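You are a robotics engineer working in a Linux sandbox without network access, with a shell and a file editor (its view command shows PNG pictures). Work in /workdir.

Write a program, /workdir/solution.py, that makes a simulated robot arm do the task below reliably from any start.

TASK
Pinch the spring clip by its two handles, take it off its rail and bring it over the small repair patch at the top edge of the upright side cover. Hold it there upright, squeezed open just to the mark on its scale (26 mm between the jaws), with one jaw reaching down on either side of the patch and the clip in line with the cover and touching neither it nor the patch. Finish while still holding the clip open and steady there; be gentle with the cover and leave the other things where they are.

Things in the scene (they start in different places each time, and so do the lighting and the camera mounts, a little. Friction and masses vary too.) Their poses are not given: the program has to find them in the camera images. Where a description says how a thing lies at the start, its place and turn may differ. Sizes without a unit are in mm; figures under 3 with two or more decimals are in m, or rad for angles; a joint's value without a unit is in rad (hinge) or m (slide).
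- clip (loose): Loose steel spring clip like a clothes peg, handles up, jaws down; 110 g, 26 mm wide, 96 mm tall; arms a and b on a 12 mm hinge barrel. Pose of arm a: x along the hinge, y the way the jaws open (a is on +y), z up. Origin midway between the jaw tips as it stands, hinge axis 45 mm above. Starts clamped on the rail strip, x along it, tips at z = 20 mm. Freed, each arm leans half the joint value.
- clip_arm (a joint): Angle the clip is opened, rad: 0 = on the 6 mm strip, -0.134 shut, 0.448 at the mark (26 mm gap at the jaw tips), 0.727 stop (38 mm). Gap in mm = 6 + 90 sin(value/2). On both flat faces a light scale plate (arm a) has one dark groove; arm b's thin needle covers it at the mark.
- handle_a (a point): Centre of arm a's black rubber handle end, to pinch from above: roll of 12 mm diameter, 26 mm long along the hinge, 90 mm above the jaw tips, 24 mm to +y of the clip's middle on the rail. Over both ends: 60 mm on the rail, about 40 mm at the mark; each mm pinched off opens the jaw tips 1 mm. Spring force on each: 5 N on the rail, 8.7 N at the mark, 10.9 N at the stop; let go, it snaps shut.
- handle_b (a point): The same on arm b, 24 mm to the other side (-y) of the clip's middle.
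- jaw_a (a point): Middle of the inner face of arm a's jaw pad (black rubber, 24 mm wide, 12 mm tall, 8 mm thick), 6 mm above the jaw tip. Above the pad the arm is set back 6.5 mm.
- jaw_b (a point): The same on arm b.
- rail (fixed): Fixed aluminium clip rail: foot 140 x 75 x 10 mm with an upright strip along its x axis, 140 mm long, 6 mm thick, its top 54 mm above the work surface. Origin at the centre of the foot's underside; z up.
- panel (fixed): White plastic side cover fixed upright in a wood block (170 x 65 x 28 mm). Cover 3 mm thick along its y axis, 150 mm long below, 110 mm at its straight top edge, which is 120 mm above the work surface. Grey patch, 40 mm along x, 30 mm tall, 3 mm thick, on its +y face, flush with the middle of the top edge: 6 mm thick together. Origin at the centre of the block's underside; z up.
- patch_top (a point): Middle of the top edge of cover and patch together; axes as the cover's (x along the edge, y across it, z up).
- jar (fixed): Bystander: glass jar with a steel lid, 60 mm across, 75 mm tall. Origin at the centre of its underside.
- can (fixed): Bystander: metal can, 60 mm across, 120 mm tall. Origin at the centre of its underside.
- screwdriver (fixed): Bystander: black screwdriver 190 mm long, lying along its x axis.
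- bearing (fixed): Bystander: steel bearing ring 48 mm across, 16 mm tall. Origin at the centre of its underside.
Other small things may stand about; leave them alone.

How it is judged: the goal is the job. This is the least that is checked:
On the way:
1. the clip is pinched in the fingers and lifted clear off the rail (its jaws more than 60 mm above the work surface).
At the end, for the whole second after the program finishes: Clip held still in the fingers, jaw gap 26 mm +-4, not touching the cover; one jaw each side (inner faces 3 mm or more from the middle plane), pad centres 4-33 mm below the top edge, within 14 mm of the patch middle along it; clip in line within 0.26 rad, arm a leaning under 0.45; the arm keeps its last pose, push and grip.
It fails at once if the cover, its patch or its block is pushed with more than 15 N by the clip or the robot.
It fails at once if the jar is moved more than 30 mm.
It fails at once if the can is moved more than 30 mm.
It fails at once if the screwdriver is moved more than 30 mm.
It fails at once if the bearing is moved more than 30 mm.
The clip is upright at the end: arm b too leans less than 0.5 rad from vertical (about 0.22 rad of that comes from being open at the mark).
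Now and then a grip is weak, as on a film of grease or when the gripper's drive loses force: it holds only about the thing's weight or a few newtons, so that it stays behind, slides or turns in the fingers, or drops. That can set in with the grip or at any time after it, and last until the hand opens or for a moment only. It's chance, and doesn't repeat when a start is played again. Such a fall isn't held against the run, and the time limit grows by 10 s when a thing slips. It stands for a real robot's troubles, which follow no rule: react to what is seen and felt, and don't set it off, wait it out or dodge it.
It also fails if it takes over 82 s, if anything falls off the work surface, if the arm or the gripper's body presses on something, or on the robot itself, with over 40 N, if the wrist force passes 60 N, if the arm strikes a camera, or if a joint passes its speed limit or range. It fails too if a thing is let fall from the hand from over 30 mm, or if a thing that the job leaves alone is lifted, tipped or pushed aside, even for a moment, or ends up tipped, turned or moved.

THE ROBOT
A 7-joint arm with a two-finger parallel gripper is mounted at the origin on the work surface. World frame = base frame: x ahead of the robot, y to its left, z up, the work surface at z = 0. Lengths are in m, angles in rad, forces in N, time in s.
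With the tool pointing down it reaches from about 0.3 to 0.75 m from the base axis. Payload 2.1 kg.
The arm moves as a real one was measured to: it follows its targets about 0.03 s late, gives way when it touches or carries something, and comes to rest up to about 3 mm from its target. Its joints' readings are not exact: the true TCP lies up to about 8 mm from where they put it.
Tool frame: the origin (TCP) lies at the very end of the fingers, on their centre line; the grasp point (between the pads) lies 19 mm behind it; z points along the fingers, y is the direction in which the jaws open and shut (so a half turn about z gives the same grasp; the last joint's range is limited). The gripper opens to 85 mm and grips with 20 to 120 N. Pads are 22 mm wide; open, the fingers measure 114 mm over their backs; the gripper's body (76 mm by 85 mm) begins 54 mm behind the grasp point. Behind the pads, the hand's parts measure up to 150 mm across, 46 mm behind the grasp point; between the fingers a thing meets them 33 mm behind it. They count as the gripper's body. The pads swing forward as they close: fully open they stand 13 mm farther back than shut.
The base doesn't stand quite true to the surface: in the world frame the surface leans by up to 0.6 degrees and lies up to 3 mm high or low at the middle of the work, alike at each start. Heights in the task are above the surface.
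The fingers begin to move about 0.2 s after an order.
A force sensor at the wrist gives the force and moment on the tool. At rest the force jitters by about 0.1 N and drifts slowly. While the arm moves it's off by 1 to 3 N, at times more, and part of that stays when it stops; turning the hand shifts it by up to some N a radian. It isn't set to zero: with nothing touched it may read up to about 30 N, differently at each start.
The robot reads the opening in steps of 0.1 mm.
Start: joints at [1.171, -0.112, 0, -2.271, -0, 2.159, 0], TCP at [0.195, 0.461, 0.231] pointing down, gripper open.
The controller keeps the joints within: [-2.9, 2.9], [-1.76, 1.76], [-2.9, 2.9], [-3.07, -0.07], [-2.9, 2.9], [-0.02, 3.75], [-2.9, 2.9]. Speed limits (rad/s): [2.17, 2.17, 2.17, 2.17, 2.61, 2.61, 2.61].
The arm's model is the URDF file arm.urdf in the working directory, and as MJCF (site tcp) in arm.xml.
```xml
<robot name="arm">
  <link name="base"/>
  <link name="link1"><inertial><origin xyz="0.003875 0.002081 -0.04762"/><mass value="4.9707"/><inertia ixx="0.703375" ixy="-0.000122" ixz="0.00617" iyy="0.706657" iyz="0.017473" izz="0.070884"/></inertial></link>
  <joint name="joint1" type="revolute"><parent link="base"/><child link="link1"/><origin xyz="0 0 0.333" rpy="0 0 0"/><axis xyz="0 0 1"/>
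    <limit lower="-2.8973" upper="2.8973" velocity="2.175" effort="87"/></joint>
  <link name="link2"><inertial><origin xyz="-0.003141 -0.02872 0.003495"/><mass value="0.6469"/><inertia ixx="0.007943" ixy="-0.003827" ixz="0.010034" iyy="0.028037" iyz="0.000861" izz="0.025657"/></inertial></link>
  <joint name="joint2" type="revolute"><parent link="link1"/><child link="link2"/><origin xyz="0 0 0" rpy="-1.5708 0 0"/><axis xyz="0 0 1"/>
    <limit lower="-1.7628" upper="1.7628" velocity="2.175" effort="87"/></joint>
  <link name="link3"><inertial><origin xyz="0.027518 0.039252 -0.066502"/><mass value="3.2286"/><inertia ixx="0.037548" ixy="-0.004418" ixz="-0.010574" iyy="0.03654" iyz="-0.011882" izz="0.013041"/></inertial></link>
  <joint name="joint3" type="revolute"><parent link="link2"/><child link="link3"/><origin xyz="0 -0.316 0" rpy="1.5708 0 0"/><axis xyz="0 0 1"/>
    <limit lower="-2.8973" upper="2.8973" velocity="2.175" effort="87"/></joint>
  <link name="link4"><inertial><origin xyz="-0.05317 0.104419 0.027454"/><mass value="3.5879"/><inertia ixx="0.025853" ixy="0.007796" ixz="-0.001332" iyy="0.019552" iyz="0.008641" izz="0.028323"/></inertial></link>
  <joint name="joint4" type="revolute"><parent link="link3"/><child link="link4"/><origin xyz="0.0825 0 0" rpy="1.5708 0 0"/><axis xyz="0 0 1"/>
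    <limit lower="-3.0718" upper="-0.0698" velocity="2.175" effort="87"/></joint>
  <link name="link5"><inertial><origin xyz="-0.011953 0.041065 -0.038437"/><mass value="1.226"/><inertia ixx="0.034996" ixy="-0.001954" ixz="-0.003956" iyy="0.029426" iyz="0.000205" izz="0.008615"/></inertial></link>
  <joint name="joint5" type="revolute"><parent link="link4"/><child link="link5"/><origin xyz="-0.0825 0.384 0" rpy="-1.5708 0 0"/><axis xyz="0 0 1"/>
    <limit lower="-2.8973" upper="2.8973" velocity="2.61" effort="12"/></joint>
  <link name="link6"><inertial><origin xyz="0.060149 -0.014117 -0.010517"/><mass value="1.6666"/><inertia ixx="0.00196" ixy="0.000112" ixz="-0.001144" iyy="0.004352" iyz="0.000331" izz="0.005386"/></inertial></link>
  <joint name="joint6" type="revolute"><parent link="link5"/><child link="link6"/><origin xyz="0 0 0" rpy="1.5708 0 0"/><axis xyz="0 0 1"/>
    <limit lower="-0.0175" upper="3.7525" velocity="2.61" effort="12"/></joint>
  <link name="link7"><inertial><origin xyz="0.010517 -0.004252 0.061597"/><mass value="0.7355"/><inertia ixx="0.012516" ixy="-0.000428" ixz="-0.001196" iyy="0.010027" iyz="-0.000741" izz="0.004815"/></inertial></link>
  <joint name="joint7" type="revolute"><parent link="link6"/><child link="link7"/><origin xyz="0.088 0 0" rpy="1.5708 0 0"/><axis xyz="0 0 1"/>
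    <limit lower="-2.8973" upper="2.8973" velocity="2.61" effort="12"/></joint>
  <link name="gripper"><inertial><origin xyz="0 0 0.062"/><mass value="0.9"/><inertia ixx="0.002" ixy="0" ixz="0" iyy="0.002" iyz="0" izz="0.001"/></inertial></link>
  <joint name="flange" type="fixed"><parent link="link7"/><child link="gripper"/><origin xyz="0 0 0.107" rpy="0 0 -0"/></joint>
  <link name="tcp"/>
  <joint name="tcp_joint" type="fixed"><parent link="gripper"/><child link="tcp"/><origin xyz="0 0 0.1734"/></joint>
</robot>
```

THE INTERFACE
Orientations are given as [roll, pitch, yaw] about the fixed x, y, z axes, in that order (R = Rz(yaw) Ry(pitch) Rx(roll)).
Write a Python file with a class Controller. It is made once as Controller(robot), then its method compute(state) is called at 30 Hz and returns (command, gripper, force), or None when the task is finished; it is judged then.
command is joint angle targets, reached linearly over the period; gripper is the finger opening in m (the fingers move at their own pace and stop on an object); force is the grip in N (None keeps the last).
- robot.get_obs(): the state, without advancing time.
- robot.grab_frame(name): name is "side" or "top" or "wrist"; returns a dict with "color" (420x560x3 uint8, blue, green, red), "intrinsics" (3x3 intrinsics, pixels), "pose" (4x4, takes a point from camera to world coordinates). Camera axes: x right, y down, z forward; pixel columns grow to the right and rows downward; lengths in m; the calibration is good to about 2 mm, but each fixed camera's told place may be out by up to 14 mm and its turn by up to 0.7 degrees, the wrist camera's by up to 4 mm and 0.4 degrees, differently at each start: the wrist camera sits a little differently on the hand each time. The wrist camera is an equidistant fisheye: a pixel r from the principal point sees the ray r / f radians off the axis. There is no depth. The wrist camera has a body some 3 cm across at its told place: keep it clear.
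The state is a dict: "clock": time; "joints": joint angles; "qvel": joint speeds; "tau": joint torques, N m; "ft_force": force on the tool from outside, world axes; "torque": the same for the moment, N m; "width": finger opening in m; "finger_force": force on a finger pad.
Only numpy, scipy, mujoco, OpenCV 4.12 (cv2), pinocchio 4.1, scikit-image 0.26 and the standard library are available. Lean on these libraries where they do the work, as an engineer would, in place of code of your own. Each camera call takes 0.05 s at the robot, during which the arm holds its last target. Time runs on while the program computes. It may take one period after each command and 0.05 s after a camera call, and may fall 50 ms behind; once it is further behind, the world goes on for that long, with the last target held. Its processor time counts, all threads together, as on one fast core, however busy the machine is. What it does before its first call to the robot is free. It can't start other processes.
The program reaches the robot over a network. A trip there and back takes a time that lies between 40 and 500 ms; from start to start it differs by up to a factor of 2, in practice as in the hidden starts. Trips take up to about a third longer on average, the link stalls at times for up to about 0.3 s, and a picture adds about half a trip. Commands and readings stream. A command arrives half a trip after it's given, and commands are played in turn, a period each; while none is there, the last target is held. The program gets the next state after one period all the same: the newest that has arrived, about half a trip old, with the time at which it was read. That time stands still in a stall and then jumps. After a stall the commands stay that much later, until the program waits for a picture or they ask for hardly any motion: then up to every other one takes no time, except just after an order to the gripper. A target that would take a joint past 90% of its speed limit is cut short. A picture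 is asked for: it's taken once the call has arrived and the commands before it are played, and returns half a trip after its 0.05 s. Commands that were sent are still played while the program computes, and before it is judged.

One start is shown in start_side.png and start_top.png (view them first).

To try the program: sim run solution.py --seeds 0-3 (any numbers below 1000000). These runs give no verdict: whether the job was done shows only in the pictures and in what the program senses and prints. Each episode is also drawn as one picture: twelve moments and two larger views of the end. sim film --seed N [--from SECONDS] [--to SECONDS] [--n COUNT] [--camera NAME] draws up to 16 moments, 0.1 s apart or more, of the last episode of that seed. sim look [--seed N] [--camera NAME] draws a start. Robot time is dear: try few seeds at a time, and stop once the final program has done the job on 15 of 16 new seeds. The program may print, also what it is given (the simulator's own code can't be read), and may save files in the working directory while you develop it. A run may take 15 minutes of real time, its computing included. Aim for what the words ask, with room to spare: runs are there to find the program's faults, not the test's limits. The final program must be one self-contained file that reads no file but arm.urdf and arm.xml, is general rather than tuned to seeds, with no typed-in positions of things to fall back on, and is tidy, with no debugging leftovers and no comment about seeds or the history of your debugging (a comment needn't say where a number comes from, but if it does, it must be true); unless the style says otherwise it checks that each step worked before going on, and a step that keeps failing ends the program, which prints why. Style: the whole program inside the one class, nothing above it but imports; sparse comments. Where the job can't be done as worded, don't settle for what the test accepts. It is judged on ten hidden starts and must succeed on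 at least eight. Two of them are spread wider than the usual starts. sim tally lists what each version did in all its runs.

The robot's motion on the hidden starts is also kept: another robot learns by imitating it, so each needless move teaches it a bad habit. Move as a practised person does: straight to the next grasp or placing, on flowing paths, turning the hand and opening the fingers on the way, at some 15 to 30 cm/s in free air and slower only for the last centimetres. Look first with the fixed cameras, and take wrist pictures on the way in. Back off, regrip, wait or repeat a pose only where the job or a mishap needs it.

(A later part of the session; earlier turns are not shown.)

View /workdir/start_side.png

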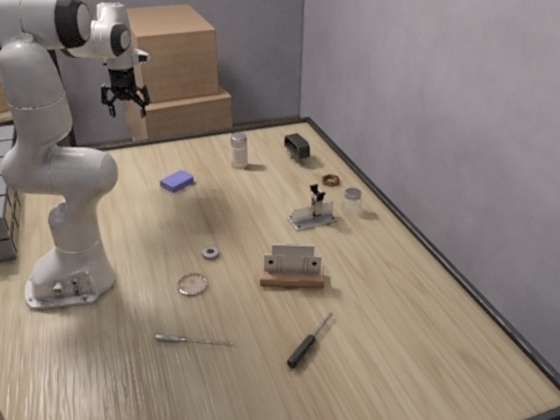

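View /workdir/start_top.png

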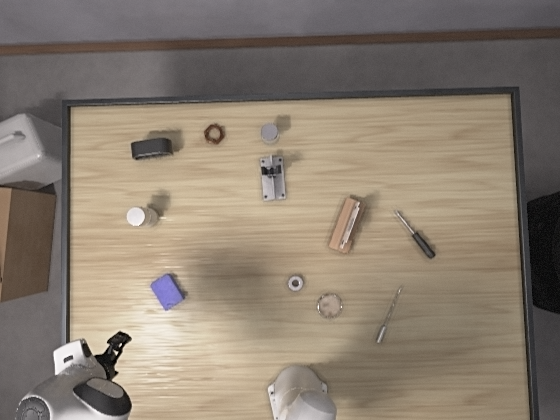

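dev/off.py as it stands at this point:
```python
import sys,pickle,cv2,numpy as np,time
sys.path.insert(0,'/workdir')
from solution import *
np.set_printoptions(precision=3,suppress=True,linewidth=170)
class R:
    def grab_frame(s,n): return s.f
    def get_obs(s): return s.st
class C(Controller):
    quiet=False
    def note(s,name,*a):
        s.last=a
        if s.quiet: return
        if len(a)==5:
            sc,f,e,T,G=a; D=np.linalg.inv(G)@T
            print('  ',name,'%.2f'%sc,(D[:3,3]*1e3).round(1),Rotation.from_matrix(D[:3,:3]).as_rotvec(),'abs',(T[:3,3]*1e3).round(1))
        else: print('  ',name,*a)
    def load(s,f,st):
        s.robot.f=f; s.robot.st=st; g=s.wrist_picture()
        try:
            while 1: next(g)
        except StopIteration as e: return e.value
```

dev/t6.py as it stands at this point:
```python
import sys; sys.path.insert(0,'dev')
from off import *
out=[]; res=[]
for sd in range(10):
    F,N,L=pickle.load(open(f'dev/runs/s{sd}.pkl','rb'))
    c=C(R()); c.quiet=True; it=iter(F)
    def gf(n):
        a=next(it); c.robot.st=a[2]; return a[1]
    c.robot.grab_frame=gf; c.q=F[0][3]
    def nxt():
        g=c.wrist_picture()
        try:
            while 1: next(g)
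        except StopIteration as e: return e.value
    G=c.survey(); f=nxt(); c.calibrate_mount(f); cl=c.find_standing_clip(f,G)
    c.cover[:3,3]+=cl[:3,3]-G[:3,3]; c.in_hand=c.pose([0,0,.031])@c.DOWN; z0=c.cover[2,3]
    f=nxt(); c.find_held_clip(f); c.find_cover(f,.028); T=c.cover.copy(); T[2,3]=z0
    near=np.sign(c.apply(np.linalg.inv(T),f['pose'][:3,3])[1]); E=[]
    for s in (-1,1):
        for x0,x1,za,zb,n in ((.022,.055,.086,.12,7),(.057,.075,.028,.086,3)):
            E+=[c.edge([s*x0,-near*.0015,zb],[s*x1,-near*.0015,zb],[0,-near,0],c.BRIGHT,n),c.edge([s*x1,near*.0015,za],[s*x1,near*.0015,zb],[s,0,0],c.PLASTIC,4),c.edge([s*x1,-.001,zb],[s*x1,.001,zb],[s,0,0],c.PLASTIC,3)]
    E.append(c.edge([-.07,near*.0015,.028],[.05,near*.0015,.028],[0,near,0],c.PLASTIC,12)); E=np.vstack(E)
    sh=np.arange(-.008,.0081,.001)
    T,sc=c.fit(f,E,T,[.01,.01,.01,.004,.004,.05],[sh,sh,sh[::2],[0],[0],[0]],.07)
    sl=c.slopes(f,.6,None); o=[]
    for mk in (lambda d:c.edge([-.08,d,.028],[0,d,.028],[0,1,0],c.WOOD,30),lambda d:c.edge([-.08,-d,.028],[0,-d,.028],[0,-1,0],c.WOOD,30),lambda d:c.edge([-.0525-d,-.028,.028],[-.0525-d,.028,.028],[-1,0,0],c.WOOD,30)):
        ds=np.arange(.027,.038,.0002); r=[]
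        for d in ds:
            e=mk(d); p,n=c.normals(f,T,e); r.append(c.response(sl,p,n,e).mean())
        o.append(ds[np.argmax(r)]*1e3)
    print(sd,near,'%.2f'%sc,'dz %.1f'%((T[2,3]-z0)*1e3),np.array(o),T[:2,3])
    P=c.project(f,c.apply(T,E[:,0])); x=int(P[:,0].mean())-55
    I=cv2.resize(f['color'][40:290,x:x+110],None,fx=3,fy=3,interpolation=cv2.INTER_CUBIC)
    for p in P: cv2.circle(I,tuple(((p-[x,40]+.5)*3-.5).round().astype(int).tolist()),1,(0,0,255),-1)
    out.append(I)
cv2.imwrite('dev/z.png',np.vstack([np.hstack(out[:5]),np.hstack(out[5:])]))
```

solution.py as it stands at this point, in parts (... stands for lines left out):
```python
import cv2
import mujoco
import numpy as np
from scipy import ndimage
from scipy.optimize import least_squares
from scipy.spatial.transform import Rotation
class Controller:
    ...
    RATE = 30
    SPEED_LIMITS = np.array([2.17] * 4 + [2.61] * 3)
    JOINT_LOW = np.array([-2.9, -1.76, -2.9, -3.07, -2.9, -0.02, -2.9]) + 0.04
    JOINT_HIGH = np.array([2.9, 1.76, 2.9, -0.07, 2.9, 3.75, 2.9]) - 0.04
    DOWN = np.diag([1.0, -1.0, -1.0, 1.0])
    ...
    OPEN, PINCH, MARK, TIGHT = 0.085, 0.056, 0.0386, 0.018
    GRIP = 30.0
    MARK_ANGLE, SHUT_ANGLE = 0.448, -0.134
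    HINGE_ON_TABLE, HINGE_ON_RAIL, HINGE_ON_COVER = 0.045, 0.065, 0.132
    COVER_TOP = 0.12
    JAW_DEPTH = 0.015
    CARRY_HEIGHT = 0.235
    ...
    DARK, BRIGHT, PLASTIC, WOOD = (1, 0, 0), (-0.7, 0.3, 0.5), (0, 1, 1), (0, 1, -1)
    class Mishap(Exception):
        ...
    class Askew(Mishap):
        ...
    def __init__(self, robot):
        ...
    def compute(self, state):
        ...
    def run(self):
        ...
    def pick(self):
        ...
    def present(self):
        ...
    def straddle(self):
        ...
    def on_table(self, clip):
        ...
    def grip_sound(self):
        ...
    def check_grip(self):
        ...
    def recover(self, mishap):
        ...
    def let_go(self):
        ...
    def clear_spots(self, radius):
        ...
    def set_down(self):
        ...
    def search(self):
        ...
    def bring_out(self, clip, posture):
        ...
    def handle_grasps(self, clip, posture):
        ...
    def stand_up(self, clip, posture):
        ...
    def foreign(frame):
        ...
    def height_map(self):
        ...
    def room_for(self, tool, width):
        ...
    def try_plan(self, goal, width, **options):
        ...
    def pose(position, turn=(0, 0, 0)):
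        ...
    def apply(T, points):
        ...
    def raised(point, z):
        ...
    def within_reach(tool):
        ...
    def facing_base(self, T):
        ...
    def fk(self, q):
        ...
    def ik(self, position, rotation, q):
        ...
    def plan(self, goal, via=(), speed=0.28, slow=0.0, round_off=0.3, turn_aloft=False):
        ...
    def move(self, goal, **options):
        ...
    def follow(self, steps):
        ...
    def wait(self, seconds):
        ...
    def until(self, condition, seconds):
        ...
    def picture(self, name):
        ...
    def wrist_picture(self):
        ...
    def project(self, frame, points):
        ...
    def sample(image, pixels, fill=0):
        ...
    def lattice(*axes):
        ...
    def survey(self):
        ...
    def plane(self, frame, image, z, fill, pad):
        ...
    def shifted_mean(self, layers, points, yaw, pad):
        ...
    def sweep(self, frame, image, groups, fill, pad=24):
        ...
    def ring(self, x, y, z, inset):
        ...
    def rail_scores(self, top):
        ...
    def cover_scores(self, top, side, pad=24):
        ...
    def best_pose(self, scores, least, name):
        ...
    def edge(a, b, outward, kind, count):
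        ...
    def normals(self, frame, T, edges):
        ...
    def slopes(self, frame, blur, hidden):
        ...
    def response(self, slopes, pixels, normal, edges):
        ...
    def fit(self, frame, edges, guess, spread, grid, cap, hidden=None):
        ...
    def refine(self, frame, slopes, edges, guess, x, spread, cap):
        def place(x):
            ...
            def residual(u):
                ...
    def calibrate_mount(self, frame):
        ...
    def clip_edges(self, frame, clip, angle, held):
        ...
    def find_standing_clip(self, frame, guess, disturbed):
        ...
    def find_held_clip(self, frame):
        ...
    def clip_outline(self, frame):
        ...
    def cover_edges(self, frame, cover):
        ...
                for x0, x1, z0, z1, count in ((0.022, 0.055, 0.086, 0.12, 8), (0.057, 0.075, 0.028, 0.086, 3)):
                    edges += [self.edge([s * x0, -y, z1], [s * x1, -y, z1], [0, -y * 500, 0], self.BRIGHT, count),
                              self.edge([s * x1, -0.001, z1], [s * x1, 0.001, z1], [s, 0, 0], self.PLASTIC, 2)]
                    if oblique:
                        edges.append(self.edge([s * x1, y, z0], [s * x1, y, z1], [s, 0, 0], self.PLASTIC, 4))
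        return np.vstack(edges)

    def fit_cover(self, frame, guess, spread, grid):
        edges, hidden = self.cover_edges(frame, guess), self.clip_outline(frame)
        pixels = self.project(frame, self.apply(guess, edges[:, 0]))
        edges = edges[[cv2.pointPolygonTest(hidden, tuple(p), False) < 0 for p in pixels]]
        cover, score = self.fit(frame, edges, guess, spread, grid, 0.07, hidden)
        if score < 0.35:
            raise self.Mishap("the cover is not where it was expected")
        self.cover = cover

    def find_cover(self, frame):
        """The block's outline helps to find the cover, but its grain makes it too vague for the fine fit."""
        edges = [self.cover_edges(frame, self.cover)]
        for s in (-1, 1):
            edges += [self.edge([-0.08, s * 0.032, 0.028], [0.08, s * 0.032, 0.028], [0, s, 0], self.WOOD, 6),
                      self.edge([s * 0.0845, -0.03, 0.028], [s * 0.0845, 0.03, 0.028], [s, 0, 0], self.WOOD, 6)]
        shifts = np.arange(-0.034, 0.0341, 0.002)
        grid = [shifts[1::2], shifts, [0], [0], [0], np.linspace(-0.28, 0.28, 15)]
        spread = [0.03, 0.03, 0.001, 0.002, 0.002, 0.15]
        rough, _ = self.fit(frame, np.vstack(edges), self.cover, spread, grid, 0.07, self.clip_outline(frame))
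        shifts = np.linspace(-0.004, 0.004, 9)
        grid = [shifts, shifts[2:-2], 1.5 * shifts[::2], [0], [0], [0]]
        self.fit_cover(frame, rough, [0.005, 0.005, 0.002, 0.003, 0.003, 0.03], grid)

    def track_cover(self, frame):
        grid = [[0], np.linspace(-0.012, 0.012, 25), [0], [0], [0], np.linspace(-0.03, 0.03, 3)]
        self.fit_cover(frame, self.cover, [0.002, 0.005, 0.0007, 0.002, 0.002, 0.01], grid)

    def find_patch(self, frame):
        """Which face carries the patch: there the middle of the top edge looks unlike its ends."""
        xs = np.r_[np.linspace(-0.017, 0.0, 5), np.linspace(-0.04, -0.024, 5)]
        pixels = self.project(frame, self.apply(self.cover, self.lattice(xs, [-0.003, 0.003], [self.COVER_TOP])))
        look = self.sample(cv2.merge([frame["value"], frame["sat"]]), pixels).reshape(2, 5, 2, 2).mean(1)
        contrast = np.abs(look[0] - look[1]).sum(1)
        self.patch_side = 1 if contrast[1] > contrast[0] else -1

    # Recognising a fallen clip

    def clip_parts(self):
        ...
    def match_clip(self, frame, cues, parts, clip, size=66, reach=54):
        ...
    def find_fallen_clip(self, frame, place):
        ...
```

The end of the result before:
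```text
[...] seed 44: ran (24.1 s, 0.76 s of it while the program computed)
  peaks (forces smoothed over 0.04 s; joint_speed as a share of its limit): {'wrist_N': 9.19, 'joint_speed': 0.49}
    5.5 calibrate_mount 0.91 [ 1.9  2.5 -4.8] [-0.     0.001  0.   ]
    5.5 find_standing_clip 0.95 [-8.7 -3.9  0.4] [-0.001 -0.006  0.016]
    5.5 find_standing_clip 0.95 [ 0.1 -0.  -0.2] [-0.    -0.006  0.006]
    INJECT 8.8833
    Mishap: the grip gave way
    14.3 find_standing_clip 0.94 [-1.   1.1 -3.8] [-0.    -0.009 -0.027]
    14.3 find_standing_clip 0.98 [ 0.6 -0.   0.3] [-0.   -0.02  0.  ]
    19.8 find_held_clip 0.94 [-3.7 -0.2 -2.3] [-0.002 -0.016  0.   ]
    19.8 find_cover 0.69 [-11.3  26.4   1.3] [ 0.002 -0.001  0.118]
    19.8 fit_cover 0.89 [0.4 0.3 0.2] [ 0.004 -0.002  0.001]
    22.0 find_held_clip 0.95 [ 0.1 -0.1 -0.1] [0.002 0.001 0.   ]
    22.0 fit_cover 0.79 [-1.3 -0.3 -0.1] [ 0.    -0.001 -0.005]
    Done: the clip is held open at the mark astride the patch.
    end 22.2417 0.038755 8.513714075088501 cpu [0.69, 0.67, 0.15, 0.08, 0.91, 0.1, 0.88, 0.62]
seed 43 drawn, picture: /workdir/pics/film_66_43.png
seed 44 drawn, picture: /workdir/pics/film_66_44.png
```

```bash
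cd /workdir; python - <<'E'
s=open('solution.py').read()
a=s.index("    def fit_cover("); b=s.index("    def find_patch")
s=s[:a]+'''    def fit_cover(self, frame, guess, spread, grid):
        edges, hidden = self.cover_edges(frame, guess), self.clip_outline(frame)
        pixels = self.project(frame, self.apply(guess, edges[:, 0]))
        edges = edges[[cv2.pointPolygonTest(hidden, tuple(p), False) < 0 for p in pixels]]
        return self.fit(frame, edges, guess, spread, grid, 0.07, hidden) if len(edges) > 20 else (guess, 0)

    def find_cover(self, frame):
        """The block's outline helps to find the cover, but its grain makes it too vague for the fine fit."""
        edges = [self.cover_edges(frame, self.cover)]
        for s in (-1, 1):
            edges += [self.edge([-0.08, s * 0.032, 0.028], [0.08, s * 0.032, 0.028], [0, s, 0], self.WOOD, 6),
                      self.edge([s * 0.0845, -0.03, 0.028], [s * 0.0845, 0.03, 0.028], [s, 0, 0], self.WOOD, 6)]
        fine = np.linspace(-0.004, 0.004, 9)
        fine = [fine, fine[2:-2], 1.5 * fine[::2], [0], [0], [0]]
        for reach, enough in ((0.034, 0.78), (0.07, 0.55)):
            shifts = np.arange(-reach, reach + 0.001, 0.002)
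            grid = [shifts[1::2], shifts, [0], [0], [0], np.linspace(-0.28, 0.28, 15)]
            spread = [reach, reach, 0.001, 0.002, 0.002, 0.15]
            rough, _ = self.fit(frame, np.vstack(edges), self.cover, spread, grid, 0.07, self.clip_outline(frame))
            cover, score = self.fit_cover(frame, rough, [0.005, 0.005, 0.002, 0.003, 0.003, 0.03], fine)
            if score > enough:
                self.cover = cover
                return
        raise self.Mishap("the cover is not where it was expected")

    def track_cover(self, frame):
        grid = [[0], np.linspace(-0.012, 0.012, 25), [0], [0], [0], np.linspace(-0.03, 0.03, 3)]
        cover, score = self.fit_cover(frame, self.cover, [0.002, 0.005, 0.0007, 0.002, 0.002, 0.01], grid)
        if score < 0.35:
            raise self.Mishap("the cover is not to be seen between the jaws")
        self.cover = cover

'''+s[b:]
open('solution.py','w').write(s)
E
cat > dev/t11.py <<'E'
import sys; sys.path.insert(0,'dev')
from off import *
rng=np.random.default_rng(1)
class D(C):
    def fit_cover(s,*a):
        r=super().fit_cover(*a); s.sc.append(round(float(r[1]),2)); return r
for sd in list(range(12,24)):
    F,N,L=pickle.load(open(f'dev/runs/s{sd}.pkl','rb')); c=D(R()); c.sc=[]; it=iter(F)
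    def gf(n):
        a=next(it); c.robot.st=a[2]; return a[1]
    c.robot.grab_frame=gf; c.q=F[0][3]; c.survey(); del c.robot.grab_frame
    c.q=F[2][3]; f=c.load(F[2][1],F[2][2]); c.calibrate_mount(f); cl=c.find_standing_clip(f,c.clip,False)
    c.cover[:3,3]+=cl[:3,3]-c.clip[:3,3]; c.in_hand=c.pose([0,0,.031])@c.DOWN
    f=c.load(F[3][1],F[3][2]); c.find_held_clip(f); c.find_cover(f); T=c.cover; o=[c.sc]
    for d in ([.05,0,0],[-.05,.0,0],[0,.05,0],[.01,-.045,0]):
        c.cover=T@c.pose(d,[0,0,rng.uniform(-.15,.15)]); c.sc=[]
        try: c.find_cover(f); o.append((c.sc,round(float(np.linalg.norm(c.cover[:3,3]-T[:3,3])*1e3))))
        except c.Mishap: o.append((c.sc,'X'))
    print(sd,*o)
E
python dev/t11.py
```

```text
12 [0.96] ([0.52, 0.96], 0) ([0.32, 0.96], 0) ([0.21, 0.96], 0) ([0.29, 0.96], 0)
13 [0.96] ([0.56, 0.96], 1) ([0.42, 0.96], 1) ([0.33, 0.96], 1) ([0.49, 0.96], 1)
14 [0.83] ([0.49, 0.89], 2) ([0.5, 0.89], 2) ([0.39, 0.88], 2) ([0.29, 0.85], 1)
15 [0.88] ([0.58, 0.89], 1) ([0.42, 0.89], 1) ([0.33, 0.89], 1) ([0.37, 0.89], 1)
16 [0.94] ([0.52, 0.94], 0) ([0.43, 0.94], 0) ([0.4, 0.94], 0) ([0.34, 0.94], 0)
17 [0.9] ([0.56, 0.9], 1) ([0.41, 0.9], 1) ([0.18, 0.9], 1) ([0.54, 0.9], 1)
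18 [0.92] ([0.58, 0.92], 1) ([0.4, 0.92], 1) ([0.23, 0.92], 1) ([0.33, 0.92], 1)
19 [0.94] ([0.49, 0.94], 0) ([0.5, 0.94], 0) ([0.28, 0.93], 0) ([0.31, 0.94], 0)
20 [0.86] ([0.54, 0.86], 2) ([0.44, 0.86], 2) ([0.44, 0.86], 2) ([0.31, 0.86], 2)
21 [0.81] ([0.59, 0.83], 2) ([0.46, 0.83], 2) ([0.23, 0.83], 2) ([0.4, 0.83], 2)
22 [0.95] ([0.47, 0.95], 1) ([0.59, 0.95], 1) ([0.28, 0.95], 1) ([0.74, 0.95], 1)
23 [0.84] ([0.66, 0.85], 1) ([0.44, 0.85], 1) ([0.33, 0.85], 1) ([0.2, 0.85], 1)
```

```bash
cd /workdir; sim run solution.py --seeds 1000-1007 > dev/f1.txt; sim run solution.py --seeds 1008-1015 > dev/f2.txt; cat dev/f1.txt dev/f2.txt | grep -vE "drawn|printed"; python - <<'E'
import cv2,glob,numpy as np
o=[]
for s in range(1000,1016):
    I=cv2.imread(glob.glob(f'pics/film_*_{s}.png')[0])[675:,:600]
    c=cv2.resize((255*(I[80:370,215:375]/255.)**.7).astype(np.uint8),None,fx=1.55,fy=1.55,interpolation=cv2.INTER_CUBIC); cv2.putText(c,str(s),(3,15),0,.5,(0,255,255)); o.append(c)
cv2.imwrite('dev/z.png',np.vstack([np.hstack(o[:8]),np.hstack(o[8:])]))
E
```

View /workdir/dev/z.png

```text
seed 1000: ran (14.97 s, 0.62 s of it while the program computed)
  peaks (forces smoothed over 0.04 s; joint_speed as a share of its limit): {'wrist_N': 3.27, 'joint_speed': 0.46}
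    Done: the clip is held open at the mark astride the patch.
seed 1001: ran (15.5 s, 0.62 s of it while the program computed)
  peaks (forces smoothed over 0.04 s; joint_speed as a share of its limit): {'wrist_N': 6.25, 'joint_speed': 0.48}
    Done: the clip is held open at the mark astride the patch.
seed 1002: ran (13.49 s, 0.6 s of it while the program computed)
  peaks (forces smoothed over 0.04 s; joint_speed as a share of its limit): {'wrist_N': 3.21, 'joint_speed': 0.29}
    Done: the clip is held open at the mark astride the patch.
seed 1003: ran (15.39 s, 0.64 s of it while the program computed)
  peaks (forces smoothed over 0.04 s; joint_speed as a share of its limit): {'wrist_N': 3.16, 'joint_speed': 0.33}
    Done: the clip is held open at the mark astride the patch.
seed 1004: ran (15.2 s, 0.73 s of it while the program computed)
  peaks (forces smoothed over 0.04 s; joint_speed as a share of its limit): {'wrist_N': 4.56, 'joint_speed': 0.42}
    Done: the clip is held open at the mark astride the patch.
seed 1005: ran (15.49 s, 0.77 s of it while the program computed)
  peaks (forces smoothed over 0.04 s; joint_speed as a share of its limit): {'wrist_N': 3.16, 'joint_speed': 0.35}
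    Done: the clip is held open at the mark astride the patch.
seed 1006: ran (15.22 s, 0.73 s of it while the program computed)
  peaks (forces smoothed over 0.04 s; joint_speed as a share of its limit): {'wrist_N': 3.42, 'joint_speed': 0.33}
    Done: the clip is held open at the mark astride the patch.
seed 1007: ran (15.03 s, 0.72 s of it while the program computed)
  peaks (forces smoothed over 0.04 s; joint_speed as a share of its limit): {'wrist_N': 3.3, 'joint_speed': 0.32}
    Done: the clip is held open at the mark astride the patch.
8 run
seed 1008: ran (14.68 s, 0.61 s of it while the program computed)
  peaks (forces smoothed over 0.04 s; joint_speed as a share of its limit): {'wrist_N': 6.28, 'joint_speed': 0.42}
    Done: the clip is held open at the mark astride the patch.
seed 1009: ran (14.42 s, 0.81 s of it while the program computed)
  peaks (forces smoothed over 0.04 s; joint_speed as a share of its limit): {'wrist_N': 3.1, 'joint_speed': 0.45}
    Done: the clip is held open at the mark astride the patch.
seed 1010: ran (14.43 s, 0.61 s of it while the program computed)
  peaks (forces smoothed over 0.04 s; joint_speed as a share of its limit): {'wrist_N': 4.76, 'joint_speed': 0.37}
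    Done: the clip is held open at the mark astride the patch.
seed 1011: ran (13.32 s, 0.6 s of it while the program computed)
  peaks (forces smoothed over 0.04 s; joint_speed as a share of its limit): {'wrist_N': 3.11, 'joint_speed': 0.32}
    Done: the clip is held open at the mark astride the patch.
seed 1012: ran (14.34 s, 0.56 s of it while the program computed)
  peaks (forces smoothed over 0.04 s; joint_speed as a share of its limit): {'wrist_N': 3.22, 'joint_speed': 0.55}
    Done: the clip is held open at the mark astride the patch.
seed 1013: ran (15.85 s, 0.69 s of it while the program computed)
  peaks (forces smoothed over 0.04 s; joint_speed as a share of its limit): {'wrist_N': 4.73, 'joint_speed': 0.39}
    Done: the clip is held open at the mark astride the patch.
seed 1014: ran (13.22 s, 0.52 s of it while the program computed)
  peaks (forces smoothed over 0.04 s; joint_speed as a share of its limit): {'wrist_N': 3.17, 'joint_speed': 0.33}
    Done: the clip is held open at the mark astride the patch.
seed 1015: ran (15.11 s, 0.56 s of it while the program computed)
  peaks (forces smoothed over 0.04 s; joint_speed as a share of its limit): {'wrist_N': 3.24, 'joint_speed': 0.36}
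    Done: the clip is held open at the mark astride the patch.
8 run
```

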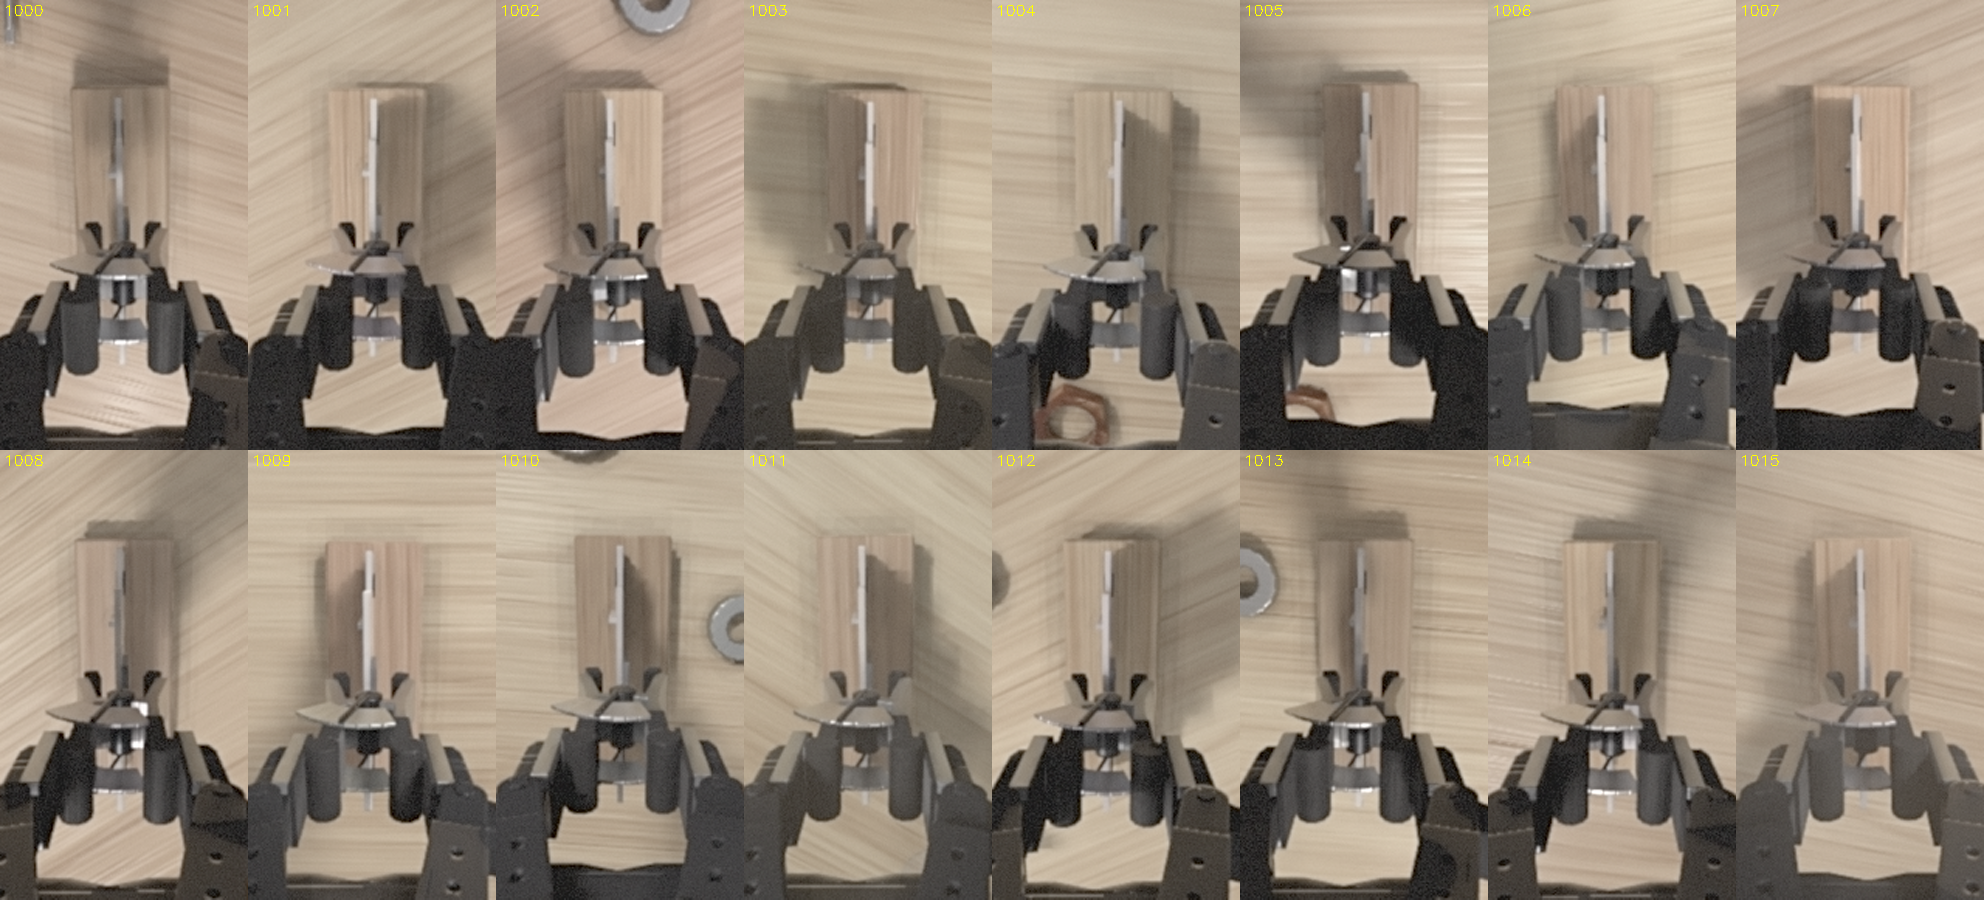

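```bash
cd /workdir; sim tally | tail -8; grep -nE "seed|debug|note|TODO|pickle" solution.py; grep -nE "^\S" solution.py; for m in $(grep -oP "def \K\w+" solution.py); do [ $(grep -cw $m solution.py) -lt 2 ] && echo unused $m; done; wc -l solution.py; cp pics/film_*_1008.png dev/z.png
```

View /workdir/dev/z.png

```text
version 15, dev/test.py: 4 runs, on seeds 31-32,34-35; peak wrist force 11 N, highest fall 140 mm, largest shift of a thing to be left alone 0 mm
version 16, dev/test.py: 3 runs, on seeds 33,35,37; peak wrist force 5 N, highest fall 170 mm, largest shift of a thing to be left alone 0 mm
version 17, dev/test.py: 3 runs, on seeds 33,35,38; peak wrist force 13 N, highest fall 134 mm, largest shift of a thing to be left alone 0 mm
version 18, dev/test.py: 3 runs, on seeds 33,35,39; peak wrist force 8 N, highest fall 129 mm, largest shift of a thing to be left alone 0 mm
version 19, dev/test.py: 3 runs, on seeds 33,35,39; peak wrist force 9 N, highest fall 129 mm, largest shift of a thing to be left alone 0 mm
version 20, dev/test.py: 3 runs, on seeds 40-42; peak wrist force 7 N, highest fall 0 mm, largest shift of a thing to be left alone 0 mm
version 21, dev/test.py: 2 runs, on seeds 43-44; peak wrist force 10 N, highest fall 6 mm, largest shift of a thing to be left alone 0 mm
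version 22, solution.py as it stands: 16 runs, on seeds 1000-1015; peak wrist force 6 N, highest fall 0 mm, largest shift of a thing to be left alone 0 mm
1:import cv2
2:import mujoco
3:import numpy as np
4:from scipy import ndimage
5:from scipy.optimize import least_squares
6:from scipy.spatial.transform import Rotation
9:class Controller:
unused __init__
unused compute
857 solution.py
```

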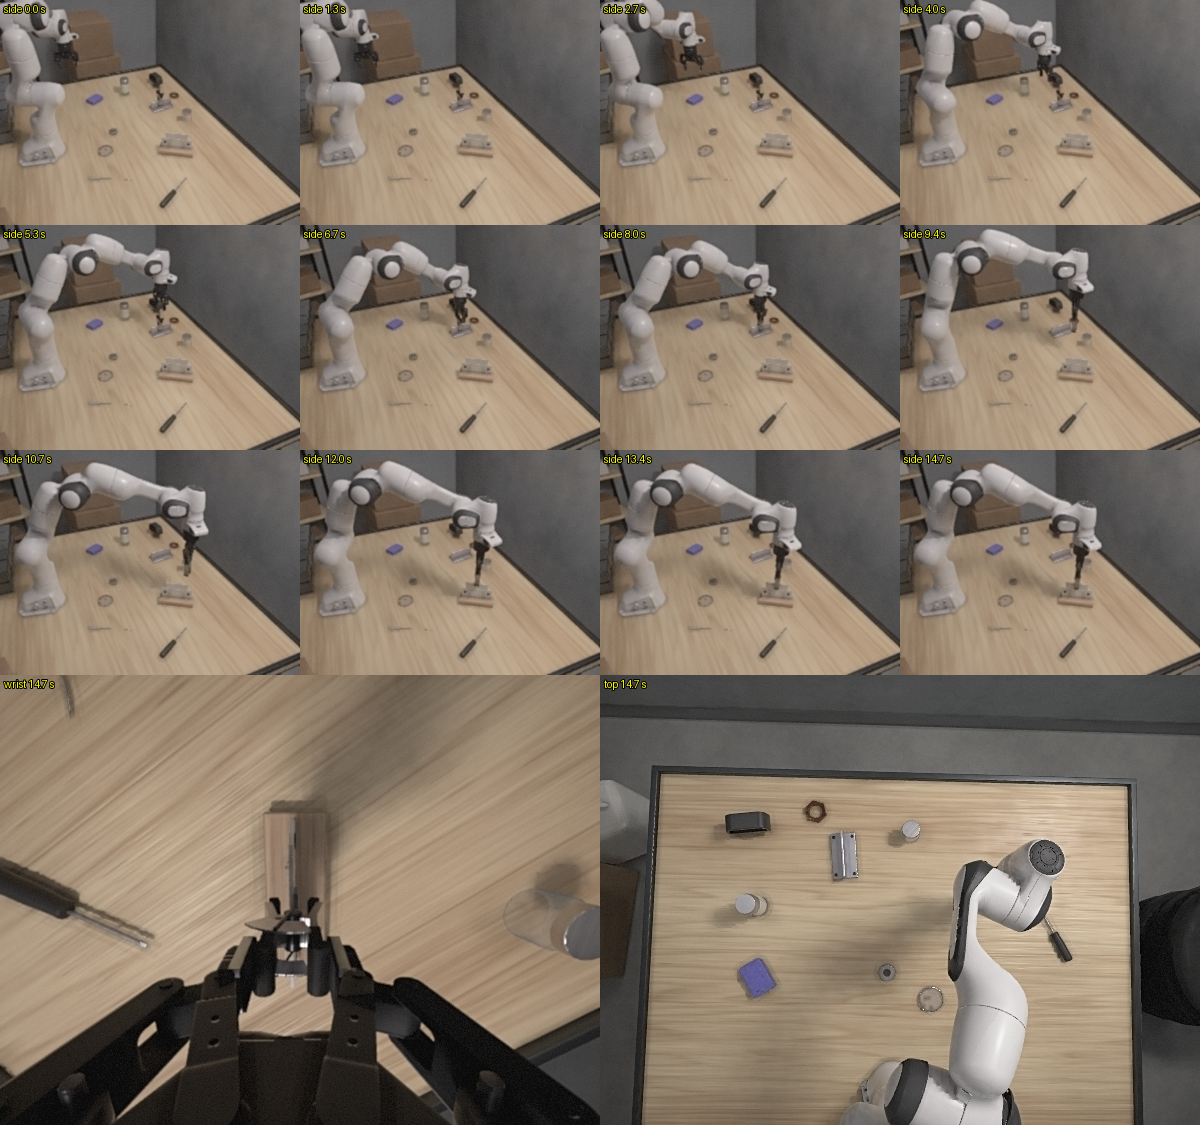

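```bash
cd /workdir; sim tally
```

```text
versions 1-10: 34 runs
version 11, dev/test.py: 1 runs, on seeds 30; peak wrist force 4 N, highest fall 0 mm, largest shift of a thing to be left alone 0 mm
version 12, dev/test.py: 2 runs, on seeds 31-32; peak wrist force 6 N, highest fall 128 mm, largest shift of a thing to be left alone 0 mm
version 13, dev/test.py: 5 runs, on seeds 32-36; peak wrist force 11 N, highest fall 141 mm, largest shift of a thing to be left alone 0 mm
version 14, dev/test.py: 3 runs, on seeds 32,34-35; peak wrist force 9 N, highest fall 141 mm, largest shift of a thing to be left alone 0 mm
version 15, dev/test.py: 4 runs, on seeds 31-32,34-35; peak wrist force 11 N, highest fall 140 mm, largest shift of a thing to be left alone 0 mm
version 16, dev/test.py: 3 runs, on seeds 33,35,37; peak wrist force 5 N, highest fall 170 mm, largest shift of a thing to be left alone 0 mm
version 17, dev/test.py: 3 runs, on seeds 33,35,38; peak wrist force 13 N, highest fall 134 mm, largest shift of a thing to be left alone 0 mm
version 18, dev/test.py: 3 runs, on seeds 33,35,39; peak wrist force 8 N, highest fall 129 mm, largest shift of a thing to be left alone 0 mm
version 19, dev/test.py: 3 runs, on seeds 33,35,39; peak wrist force 9 N, highest fall 129 mm, largest shift of a thing to be left alone 0 mm
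version 20, dev/test.py: 3 runs, on seeds 40-42; peak wrist force 7 N, highest fall 0 mm, largest shift of a thing to be left alone 0 mm
version 21, dev/test.py: 2 runs, on seeds 43-44; peak wrist force 10 N, highest fall 6 mm, largest shift of a thing to be left alone 0 mm
version 22, solution.py as it stands: 16 runs, on seeds 1000-1015; peak wrist force 6 N, highest fall 0 mm, largest shift of a thing to be left alone 0 mm
```

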